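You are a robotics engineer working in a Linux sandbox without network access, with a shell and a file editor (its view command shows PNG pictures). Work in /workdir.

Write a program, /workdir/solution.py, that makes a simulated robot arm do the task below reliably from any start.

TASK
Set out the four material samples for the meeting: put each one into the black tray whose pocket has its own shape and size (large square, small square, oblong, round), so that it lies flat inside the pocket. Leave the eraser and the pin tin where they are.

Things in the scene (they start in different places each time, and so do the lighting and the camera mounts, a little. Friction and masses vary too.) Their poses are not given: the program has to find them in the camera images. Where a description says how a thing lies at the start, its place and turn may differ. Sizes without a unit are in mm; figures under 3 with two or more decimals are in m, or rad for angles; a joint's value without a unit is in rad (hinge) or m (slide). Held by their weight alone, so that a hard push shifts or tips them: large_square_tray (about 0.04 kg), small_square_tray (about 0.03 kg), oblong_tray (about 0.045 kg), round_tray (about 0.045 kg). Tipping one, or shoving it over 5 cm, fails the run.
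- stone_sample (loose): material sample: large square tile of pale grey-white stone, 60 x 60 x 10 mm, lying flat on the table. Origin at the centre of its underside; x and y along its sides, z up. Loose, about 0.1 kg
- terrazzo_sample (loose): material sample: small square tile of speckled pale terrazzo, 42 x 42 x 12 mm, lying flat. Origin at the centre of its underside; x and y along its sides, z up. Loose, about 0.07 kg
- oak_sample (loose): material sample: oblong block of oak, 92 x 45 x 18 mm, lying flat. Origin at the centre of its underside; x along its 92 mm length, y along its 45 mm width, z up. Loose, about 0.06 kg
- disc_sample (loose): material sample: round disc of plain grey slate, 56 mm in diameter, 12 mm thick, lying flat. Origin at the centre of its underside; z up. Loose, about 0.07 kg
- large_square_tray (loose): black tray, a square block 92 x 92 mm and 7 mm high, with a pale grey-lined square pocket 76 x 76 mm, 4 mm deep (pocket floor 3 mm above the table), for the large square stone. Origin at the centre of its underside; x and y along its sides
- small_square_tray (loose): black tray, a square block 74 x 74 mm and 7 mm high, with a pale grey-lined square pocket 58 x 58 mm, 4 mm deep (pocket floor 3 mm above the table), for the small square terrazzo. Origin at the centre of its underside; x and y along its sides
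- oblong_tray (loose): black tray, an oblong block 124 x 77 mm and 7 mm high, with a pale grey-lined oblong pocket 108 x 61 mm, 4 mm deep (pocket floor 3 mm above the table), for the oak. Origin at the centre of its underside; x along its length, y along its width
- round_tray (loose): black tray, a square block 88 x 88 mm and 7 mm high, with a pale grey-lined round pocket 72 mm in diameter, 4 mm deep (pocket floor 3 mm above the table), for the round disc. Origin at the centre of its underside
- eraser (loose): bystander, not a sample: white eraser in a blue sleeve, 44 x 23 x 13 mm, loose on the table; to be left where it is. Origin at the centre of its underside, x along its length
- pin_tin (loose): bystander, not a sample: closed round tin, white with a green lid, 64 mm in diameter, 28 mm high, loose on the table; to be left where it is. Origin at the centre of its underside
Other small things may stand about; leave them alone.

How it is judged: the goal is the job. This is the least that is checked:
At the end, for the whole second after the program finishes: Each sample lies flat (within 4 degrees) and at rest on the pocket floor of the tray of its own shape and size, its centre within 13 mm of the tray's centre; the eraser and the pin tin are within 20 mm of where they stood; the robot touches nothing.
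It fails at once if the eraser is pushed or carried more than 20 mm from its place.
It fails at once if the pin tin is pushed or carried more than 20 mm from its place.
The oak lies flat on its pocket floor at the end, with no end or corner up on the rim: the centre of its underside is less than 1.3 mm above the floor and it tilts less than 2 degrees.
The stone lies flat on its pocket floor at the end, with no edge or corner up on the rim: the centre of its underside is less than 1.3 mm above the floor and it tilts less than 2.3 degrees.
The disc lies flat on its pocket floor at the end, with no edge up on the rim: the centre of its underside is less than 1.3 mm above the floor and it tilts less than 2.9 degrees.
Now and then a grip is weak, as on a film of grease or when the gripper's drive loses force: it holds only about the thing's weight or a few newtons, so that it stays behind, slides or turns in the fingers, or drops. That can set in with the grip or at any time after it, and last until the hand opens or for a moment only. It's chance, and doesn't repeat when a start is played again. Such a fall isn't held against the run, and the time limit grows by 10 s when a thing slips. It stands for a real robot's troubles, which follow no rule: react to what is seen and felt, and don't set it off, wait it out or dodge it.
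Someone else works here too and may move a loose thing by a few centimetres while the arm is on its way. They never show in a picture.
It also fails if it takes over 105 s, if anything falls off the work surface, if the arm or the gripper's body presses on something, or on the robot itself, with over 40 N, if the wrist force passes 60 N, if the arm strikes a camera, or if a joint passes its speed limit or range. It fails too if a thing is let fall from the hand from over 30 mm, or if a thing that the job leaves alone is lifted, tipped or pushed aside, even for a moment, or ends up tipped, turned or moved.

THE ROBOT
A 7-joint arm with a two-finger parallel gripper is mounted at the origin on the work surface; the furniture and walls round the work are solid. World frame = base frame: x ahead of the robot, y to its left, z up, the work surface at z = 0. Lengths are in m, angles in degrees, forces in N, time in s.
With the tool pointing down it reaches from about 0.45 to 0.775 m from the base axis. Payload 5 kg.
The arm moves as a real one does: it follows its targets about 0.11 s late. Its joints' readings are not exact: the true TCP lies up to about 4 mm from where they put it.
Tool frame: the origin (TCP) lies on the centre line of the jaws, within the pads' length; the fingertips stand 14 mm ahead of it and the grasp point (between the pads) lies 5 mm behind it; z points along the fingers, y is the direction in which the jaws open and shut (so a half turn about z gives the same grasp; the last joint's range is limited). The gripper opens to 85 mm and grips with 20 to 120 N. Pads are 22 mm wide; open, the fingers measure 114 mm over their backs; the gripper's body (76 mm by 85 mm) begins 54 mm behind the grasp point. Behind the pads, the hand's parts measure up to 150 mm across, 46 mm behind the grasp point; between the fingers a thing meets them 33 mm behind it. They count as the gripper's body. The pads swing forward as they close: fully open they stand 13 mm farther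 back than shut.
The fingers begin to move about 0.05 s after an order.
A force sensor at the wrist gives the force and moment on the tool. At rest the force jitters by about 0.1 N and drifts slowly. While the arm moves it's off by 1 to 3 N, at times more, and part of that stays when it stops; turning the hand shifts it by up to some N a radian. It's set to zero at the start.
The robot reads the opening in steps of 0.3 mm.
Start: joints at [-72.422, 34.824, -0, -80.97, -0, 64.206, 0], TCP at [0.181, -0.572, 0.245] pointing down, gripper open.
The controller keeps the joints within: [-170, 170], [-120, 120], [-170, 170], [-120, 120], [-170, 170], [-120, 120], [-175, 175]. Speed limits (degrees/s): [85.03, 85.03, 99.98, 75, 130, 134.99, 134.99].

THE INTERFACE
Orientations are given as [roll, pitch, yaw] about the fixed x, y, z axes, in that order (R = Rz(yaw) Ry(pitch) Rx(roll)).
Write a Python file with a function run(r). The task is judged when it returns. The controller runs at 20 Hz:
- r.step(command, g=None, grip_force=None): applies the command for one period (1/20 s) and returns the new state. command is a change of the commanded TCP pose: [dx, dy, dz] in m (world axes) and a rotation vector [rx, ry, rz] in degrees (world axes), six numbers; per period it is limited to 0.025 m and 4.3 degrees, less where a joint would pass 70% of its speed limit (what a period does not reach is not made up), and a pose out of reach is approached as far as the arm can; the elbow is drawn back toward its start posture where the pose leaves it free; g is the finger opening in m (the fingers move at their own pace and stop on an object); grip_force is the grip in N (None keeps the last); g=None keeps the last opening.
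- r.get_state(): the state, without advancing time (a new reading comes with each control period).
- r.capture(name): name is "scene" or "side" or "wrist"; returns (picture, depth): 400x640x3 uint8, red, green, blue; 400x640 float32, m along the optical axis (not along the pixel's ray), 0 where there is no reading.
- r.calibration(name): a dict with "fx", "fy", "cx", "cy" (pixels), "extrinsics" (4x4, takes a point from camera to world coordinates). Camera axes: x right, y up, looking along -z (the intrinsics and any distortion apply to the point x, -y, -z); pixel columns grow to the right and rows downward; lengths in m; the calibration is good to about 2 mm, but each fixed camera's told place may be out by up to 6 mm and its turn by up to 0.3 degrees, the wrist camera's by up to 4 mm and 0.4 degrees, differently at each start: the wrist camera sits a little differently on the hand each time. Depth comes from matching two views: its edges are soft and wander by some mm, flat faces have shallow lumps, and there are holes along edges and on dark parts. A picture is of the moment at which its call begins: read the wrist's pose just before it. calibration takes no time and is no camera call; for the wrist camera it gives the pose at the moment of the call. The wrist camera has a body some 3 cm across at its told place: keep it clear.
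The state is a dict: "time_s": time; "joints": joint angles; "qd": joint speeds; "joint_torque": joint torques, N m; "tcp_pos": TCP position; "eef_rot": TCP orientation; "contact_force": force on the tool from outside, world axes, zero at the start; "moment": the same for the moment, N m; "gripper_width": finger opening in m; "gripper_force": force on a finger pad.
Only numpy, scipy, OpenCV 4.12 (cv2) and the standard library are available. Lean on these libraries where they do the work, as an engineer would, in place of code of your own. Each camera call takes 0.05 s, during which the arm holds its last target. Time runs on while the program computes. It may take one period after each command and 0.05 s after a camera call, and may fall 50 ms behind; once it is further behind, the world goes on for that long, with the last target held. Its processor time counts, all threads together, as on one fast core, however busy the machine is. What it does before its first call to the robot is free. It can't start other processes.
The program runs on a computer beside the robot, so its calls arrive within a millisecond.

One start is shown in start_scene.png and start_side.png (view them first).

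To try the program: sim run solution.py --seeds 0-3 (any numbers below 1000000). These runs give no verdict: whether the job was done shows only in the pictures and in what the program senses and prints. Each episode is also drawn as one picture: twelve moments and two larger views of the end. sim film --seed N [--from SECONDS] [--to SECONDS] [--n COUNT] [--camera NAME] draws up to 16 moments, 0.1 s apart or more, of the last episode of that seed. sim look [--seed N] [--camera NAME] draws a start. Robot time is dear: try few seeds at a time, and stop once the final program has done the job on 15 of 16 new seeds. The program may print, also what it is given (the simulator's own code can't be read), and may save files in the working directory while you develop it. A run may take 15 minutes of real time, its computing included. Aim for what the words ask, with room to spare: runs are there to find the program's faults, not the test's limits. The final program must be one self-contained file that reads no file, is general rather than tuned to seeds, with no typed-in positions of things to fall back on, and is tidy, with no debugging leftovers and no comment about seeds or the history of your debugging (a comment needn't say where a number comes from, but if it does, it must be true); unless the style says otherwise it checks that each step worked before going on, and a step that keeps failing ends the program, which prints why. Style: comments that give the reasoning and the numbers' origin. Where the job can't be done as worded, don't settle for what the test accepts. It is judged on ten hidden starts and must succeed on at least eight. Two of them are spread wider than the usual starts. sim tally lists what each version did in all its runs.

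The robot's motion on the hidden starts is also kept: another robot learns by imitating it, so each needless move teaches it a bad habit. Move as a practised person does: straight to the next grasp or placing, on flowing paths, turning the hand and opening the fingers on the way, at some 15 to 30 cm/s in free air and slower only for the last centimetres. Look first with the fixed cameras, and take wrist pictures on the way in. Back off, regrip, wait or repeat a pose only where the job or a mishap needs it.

```bash
cd /workdir; ls -la; sim --help; nproc; python3 -c "import sys; print(sys.version)"
```

View /workdir/start_scene.png

View /workdir/start_side.png

```text
total 836
drwxr-xr-x  3 agent agent   4096 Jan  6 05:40 .
drwxr-xr-x 23 root  root    4096 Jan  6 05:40 ..
drwxr-xr-x  2 agent agent   4096 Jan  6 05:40 pics
-rw-r--r--  1 agent agent 415563 Jan  1  1970 start_scene.png
-rw-r--r--  1 agent agent 422926 Jan  1  1970 start_side.png
usage: sim [-h] {run,look,film,tally} ...

positional arguments:
  {run,look,film,tally}

options:
  -h, --help            show this help message and exit
4
3.13.15 (main, Aug  5 2026, 12:25:43) [GCC 15.3.0]
```

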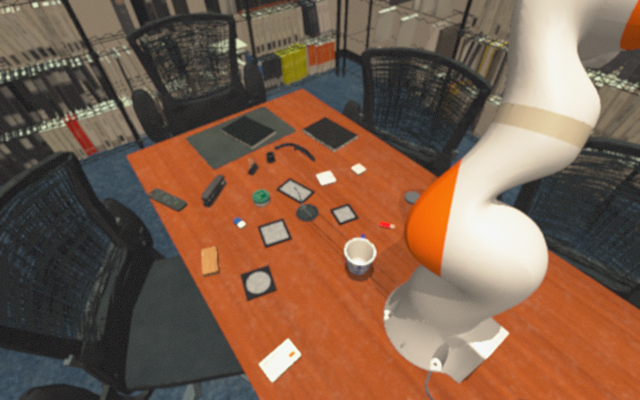

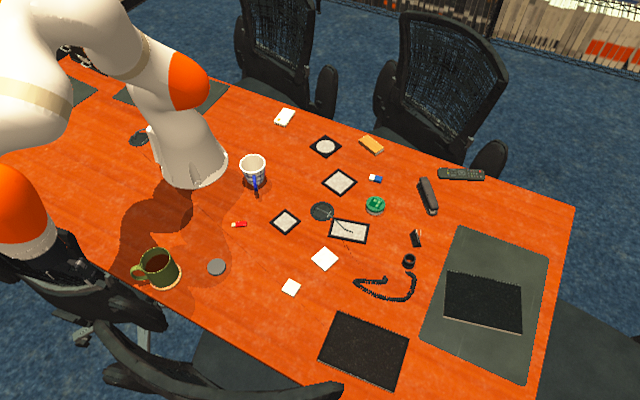

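```bash
cd /workdir; for c in run look film tally; do sim $c --help; done; ls pics; for s in 0 1 2 3; do sim look --seed $s; done; ls pics
```

```text
usage: sim run [-h] [--seeds SEEDS] [--film] program

positional arguments:
  program

options:
  -h, --help     show this help message and exit
  --seeds SEEDS
  --film
usage: sim look [-h] [--seed SEED] [--camera CAMERA]

options:
  -h, --help       show this help message and exit
  --seed SEED
  --camera CAMERA
usage: sim film [-h] [--seed SEED] [--from START] [--to STOP] [--n N]
                [--camera CAMERA]

options:
  -h, --help       show this help message and exit
  --seed SEED
  --from START
  --to STOP
  --n N
  --camera CAMERA
usage: sim tally [-h] [program]

positional arguments:
  program

options:
  -h, --help  show this help message and exit
picture: /workdir/pics/look_1.png
picture: /workdir/pics/look_2.png
picture: /workdir/pics/look_3.png
picture: /workdir/pics/look_4.png
look_1.png
look_2.png
look_3.png
look_4.png
```

View /workdir/pics/look_1.png

View /workdir/pics/look_2.png

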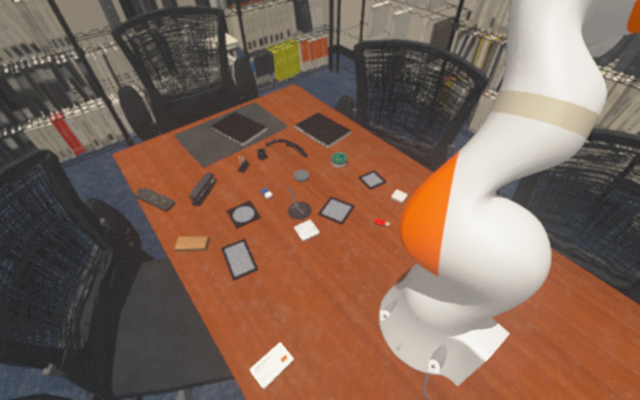

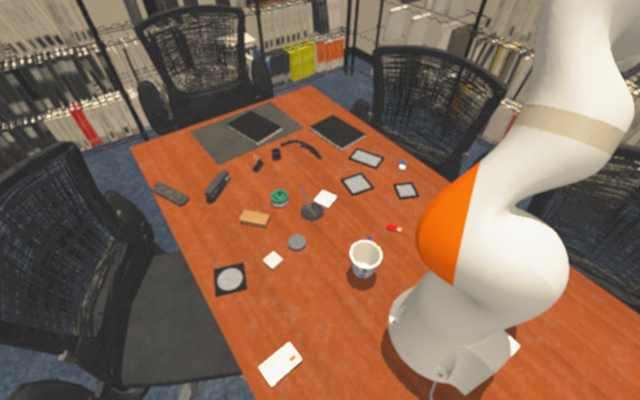

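```bash
cd /workdir; mkdir -p data; cat > grab.py <<'E'
import numpy as np, pickle, time, os
def run(r):
    d={'state':r.get_state()}
    for n in ('scene','side','wrist'):
        c=r.calibration(n); im,de=r.capture(n); d[n]=(im,de,c)
    print(d['state']); 
    for n in ('scene','side','wrist'): print(n,d[n][2])
    pickle.dump(d,open('/workdir/data/s_%d.pkl'%time.time_ns(),'wb'))
E
time sim run grab.py --seeds 0-1; ls data pics
```

```text
seed 0: ran (1.45 s)
  peaks (forces smoothed over 0.04 s; joint_speed as a share of its limit): {'wrist_N': 0.03, 'joint_speed': 0.0}
  printed:
    {'time_s': 0.0, 'joints': array([-7.24235849e+01,  3.48234251e+01,  3.30131784e-03, -8.09697141e+01,
           -8.30602600e-06,  6.42011934e+01,  3.26562515e-03]), 'qd': array([-0.05127188, -0.02324447, -0.04406615, -0.01271211,  0.02837284,
            0.06246809, -0.00801386]), 'joint_torque': array([-3.01565395e-02, -5.83715573e+01, -4.21176971e-01,  2.38811645e+01,
           -6.39383560e-01,  8.02173241e-03,  2.85499988e-02]), 'tcp_pos': array([ 0.18122233, -0.57199579,  0.24533533]), 'eef_rot': array([-1.79998122e+02, -5.66742356e-03, -7.24241370e+01]), 'contact_force': array([0., 0., 0.]), 'moment': array([-0.00136607, -0.00088362, -0.00205479]), 'gripper_force': 0.0, 'gripper_width': 0.08552599999999999}
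    scene {'fx': 318.01104122567864, 'fy': 318.01104122567864, 'cx': 317.2742633661789, 'cy': 201.20090745470716, 'extrinsics': array([[-0.62105428,  0.57218838, -0.53562303, -0.09164741],
           [-0.78352678, -0.47019869,  0.40620067,  0.40623244],
           [-0.01942594,  0.67194766,  0.74034383,  0.82192088],
           [ 0.        ,  0.        ,  0.        ,  1.        ]])}
    side {'fx': 406.29664128399276, 'fy': 406.29664128399276, 'cx': 318.7648284780109, 'cy': 206.91941942450282, 'extrinsics': array([[ 0.84778692, -0.42667822,  0.31496514,  0.90043646],
           [ 0.53018615,  0.6960506 , -0.48416548, -0.65439969],
           [-0.01264881,  0.57745931,  0.81632148,  1.10409185],
           [ 0.        ,  0.        ,  0.        ,  1.        ]])}
    wrist {'fx': 312.8076153618182, 'fy': 312.8076153618182, 'cx': 321.42016408443084, 'cy': 205.26625863658123, 'extrinsics': array([[-9.52924392e-01,  2.90289540e-01,  8.75619003e-02,
             1.96684716e-01],
           [-3.03207208e-01, -9.12990242e-01, -2.72972904e-01,
            -6.43054561e-01],
           [ 7.01981716e-04, -2.86671938e-01,  9.58028552e-01,
             3.73369234e-01],
           [ 0.00000000e+00,  0.00000000e+00,  0.00000000e+00,
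             1.00000000e+00]])}
seed 1: ran (1.45 s)
  peaks (forces smoothed over 0.04 s; joint_speed as a share of its limit): {'wrist_N': 0.03, 'joint_speed': 0.0}
  printed:
    {'time_s': 0.0, 'joints': array([-7.24214994e+01,  3.48253363e+01,  3.92901532e-04, -8.09717900e+01,
            5.80822348e-04,  6.42067096e+01, -8.56519673e-04]), 'qd': array([-0.04437194, -0.0057211 ,  0.04595691,  0.02810757,  0.0342958 ,
            0.02665204,  0.00550437]), 'joint_torque': array([-2.59563093e-02, -5.83403036e+01, -4.06152177e-01,  2.39183686e+01,
           -6.11543159e-01,  2.00253436e-02,  2.80606499e-02]), 'tcp_pos': array([ 0.18120418, -0.57195124,  0.24530226]), 'eef_rot': array([-1.79999253e+02,  3.83591968e-03, -7.24205730e+01]), 'contact_force': array([0., 0., 0.]), 'moment': array([ 0.00202768, -0.00463924,  0.00137257]), 'gripper_force': 0.0, 'gripper_width': 0.08552599999999999}
    scene {'fx': 318.01104122567864, 'fy': 318.01104122567864, 'cx': 317.2742633661789, 'cy': 201.20090745470716, 'extrinsics': array([[-0.57911541,  0.59846749, -0.55359011, -0.0754763 ],
           [-0.81523109, -0.42916439,  0.38886525,  0.42461728],
           [-0.00485795,  0.67650173,  0.73642502,  0.82459003],
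           [ 0.        ,  0.        ,  0.        ,  1.        ]])}
    side {'fx': 406.29664128399276, 'fy': 406.29664128399276, 'cx': 318.7648284780109, 'cy': 206.91941942450282, 'extrinsics': array([[ 0.82941779, -0.45865059,  0.31891342,  0.91801877],
           [ 0.55857965,  0.68848912, -0.46257054, -0.64940809],
           [-0.00741017,  0.56180278,  0.82723801,  1.12729441],
           [ 0.        ,  0.        ,  0.        ,  1.        ]])}
    wrist {'fx': 312.8076153618182, 'fy': 312.8076153618182, 'cx': 321.42016408443084, 'cy': 205.26625863658123, 'extrinsics': array([[-9.52924392e-01,  2.90289540e-01,  8.75619003e-02,
             1.96686905e-01],
           [-3.03207208e-01, -9.12990242e-01, -2.72972904e-01,
            -6.43054020e-01],
           [ 7.01981716e-04, -2.86671938e-01,  9.58028552e-01,
             3.73367033e-01],
           [ 0.00000000e+00,  0.00000000e+00,  0.00000000e+00,
             1.00000000e+00]])}
2 run
data:
s_1799214075040355328.pkl
s_1799214075052222937.pkl

pics:
look_1.png
look_2.png
look_3.png
look_4.png

real	0m2.996s
user	0m0.027s
sys	0m0.000s
```

```bash
cd /workdir; rm data/*; sed -i '/print/d' grab.py; for s in $(seq 0 15); do sim run grab.py --seeds $s >/dev/null; mv data/s_*.pkl data/start$s.pkl; done; ls data
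cat > v.py <<'E'
import pickle,numpy as np,cv2,sys
def ortho(im,de,c,z=0.007,res=0.0015,X=(0.0,1.0),Y=(-0.75,0.65)):
    xs=np.arange(X[1],X[0],-res); ys=np.arange(Y[1],Y[0],-res)
    P=np.stack([*np.meshgrid(xs,ys,indexing='ij'),np.full((len(xs),len(ys)),z)],-1)
    T=c['extrinsics']; Q=(P-T[:3,3])@T[:3,:3]
    u=(c['fx']*Q[...,0]/-Q[...,2]+c['cx']).astype('f4'); v=(c['fy']*-Q[...,1]/-Q[...,2]+c['cy']).astype('f4')
    vv,uu=np.mgrid[:400,:640]
    C=np.stack([(uu-c['cx'])/c['fx']*de,-(vv-c['cy'])/c['fy']*de,-de],-1)@T[:3,:3].T+T[:3,3]
    h=C[...,2].astype('f4'); h[de==0]=np.nan
    return cv2.remap(im,u,v,cv2.INTER_CUBIC),cv2.remap(h,u,v,cv2.INTER_NEAREST)
def hc(h):
    o=cv2.applyColorMap(np.clip((np.nan_to_num(h)+0.015)/0.05*255,0,255).astype('u1'),cv2.COLORMAP_TURBO); o[np.isnan(h)]=0; return o
if __name__=='__main__':
    d=pickle.load(open('data/start%s.pkl'%sys.argv[1],'rb'))
    rows=[]
    for n in('scene','side'):
        o,h=ortho(*d[n]); rows.append(np.hstack([o[...,::-1],hc(h)]))
    cv2.imwrite('o.png',np.vstack(rows))
    cv2.imwrite('w.png',d['wrist'][0][...,::-1])
E
python3 v.py 0
```

View /workdir/o.png

View /workdir/w.png

```text
start0.pkl
start1.pkl
start10.pkl
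start11.pkl
start12.pkl
start13.pkl
start14.pkl
start15.pkl
start2.pkl
start3.pkl
start4.pkl
start5.pkl
start6.pkl
start7.pkl
start8.pkl
start9.pkl
```

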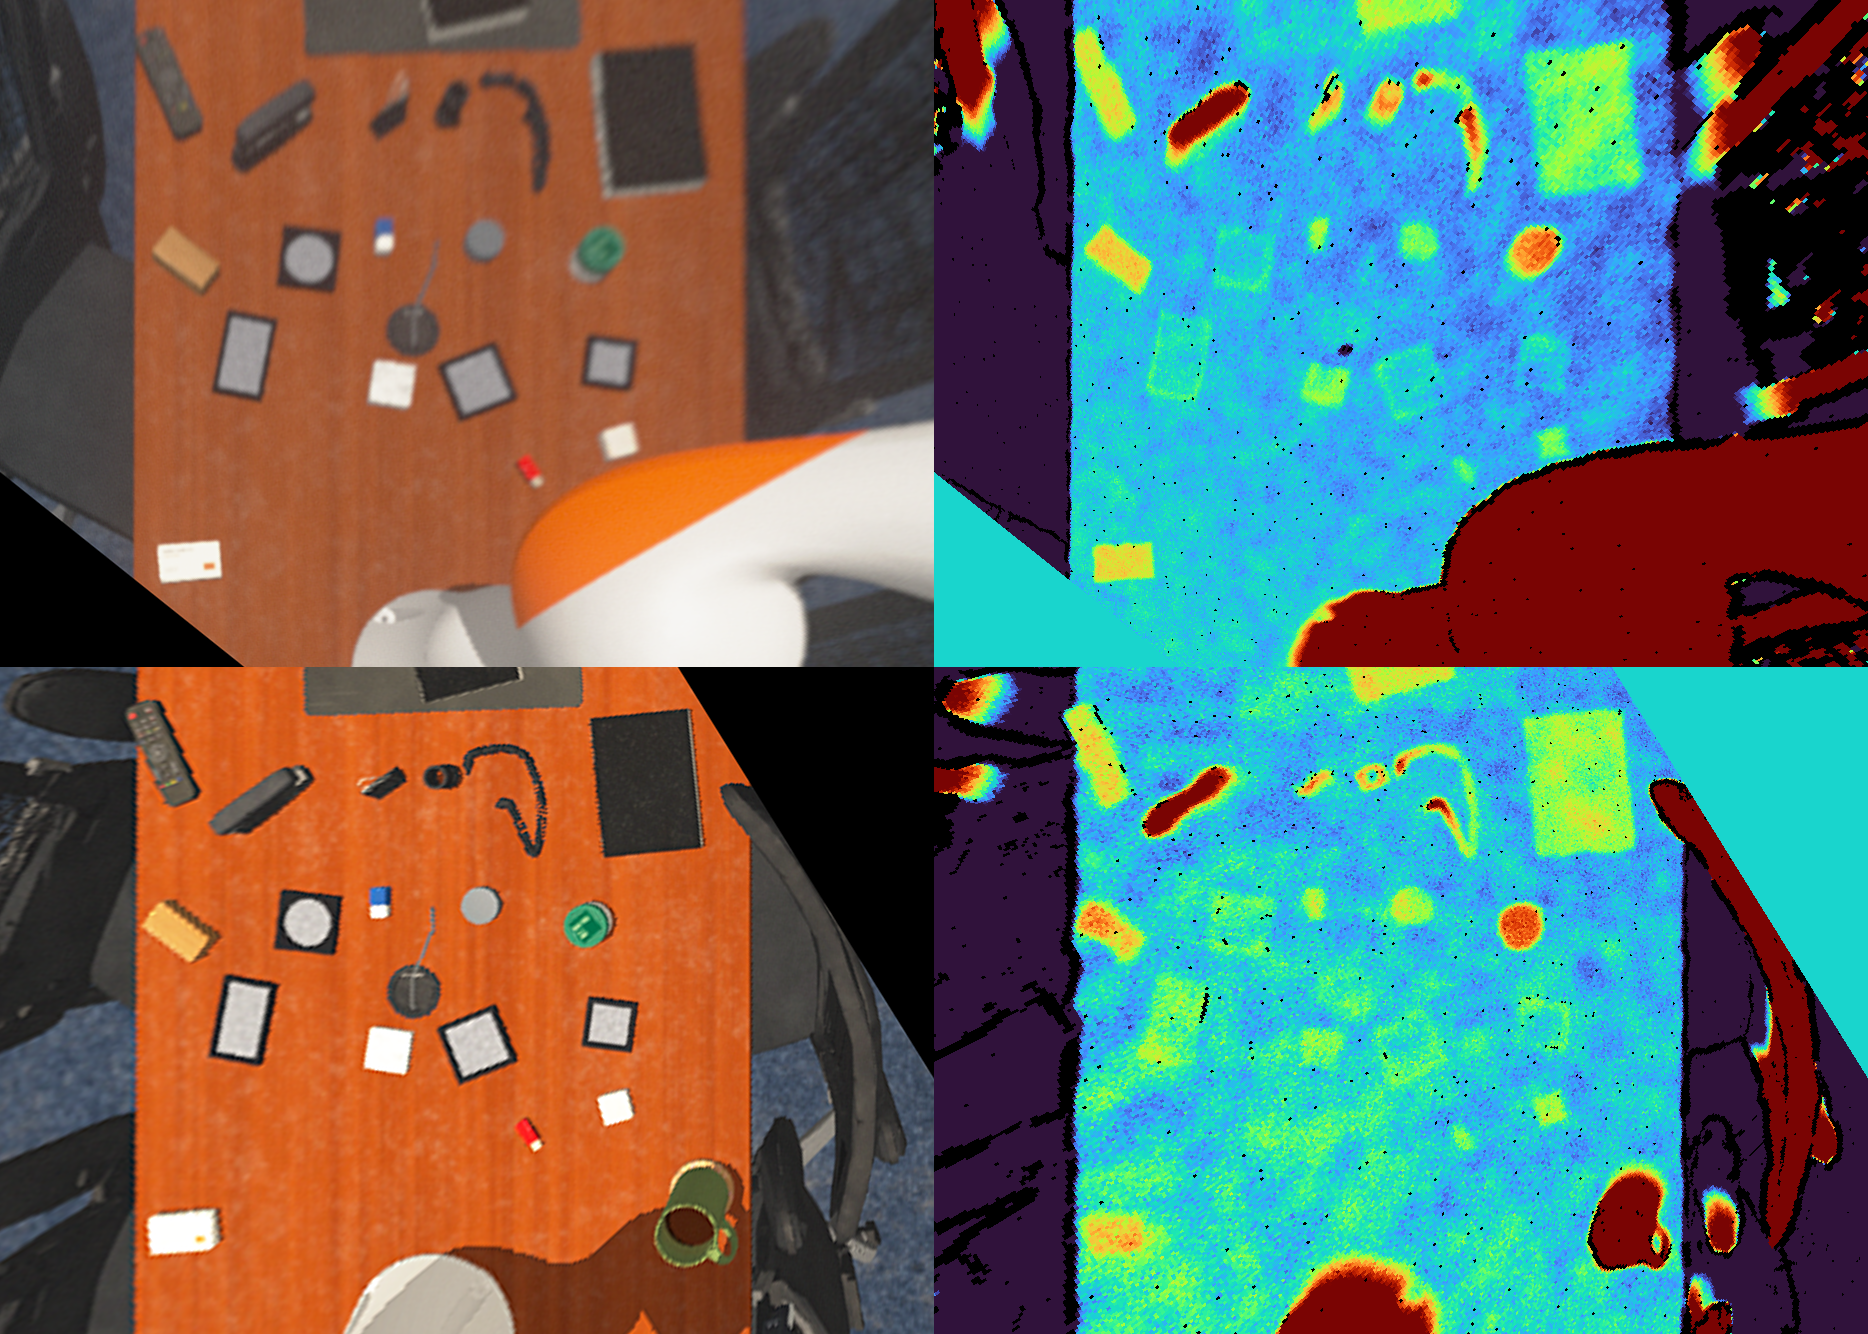

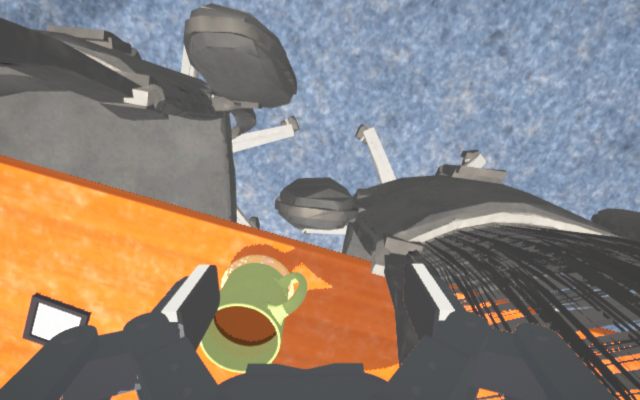

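```bash
cd /workdir; cat > m.py <<'E'
from v import *
for n in ('side','scene'):
    t=[]
    for s in range(16):
        d=pickle.load(open('data/start%s.pkl'%s,'rb'))
        o,h=ortho(*d[n],res=0.002,X=(0.1,0.85),Y=(-0.52,0.48)); o=o[...,::-1].copy(); cv2.putText(o,str(s),(5,20),0,0.7,(0,255,255),2); t.append(o)
    cv2.imwrite(n+'.png',np.vstack([np.hstack(t[i:i+4]) for i in range(0,16,4)]))
E
python3 m.py
```

View /workdir/side.png

View /workdir/scene.png

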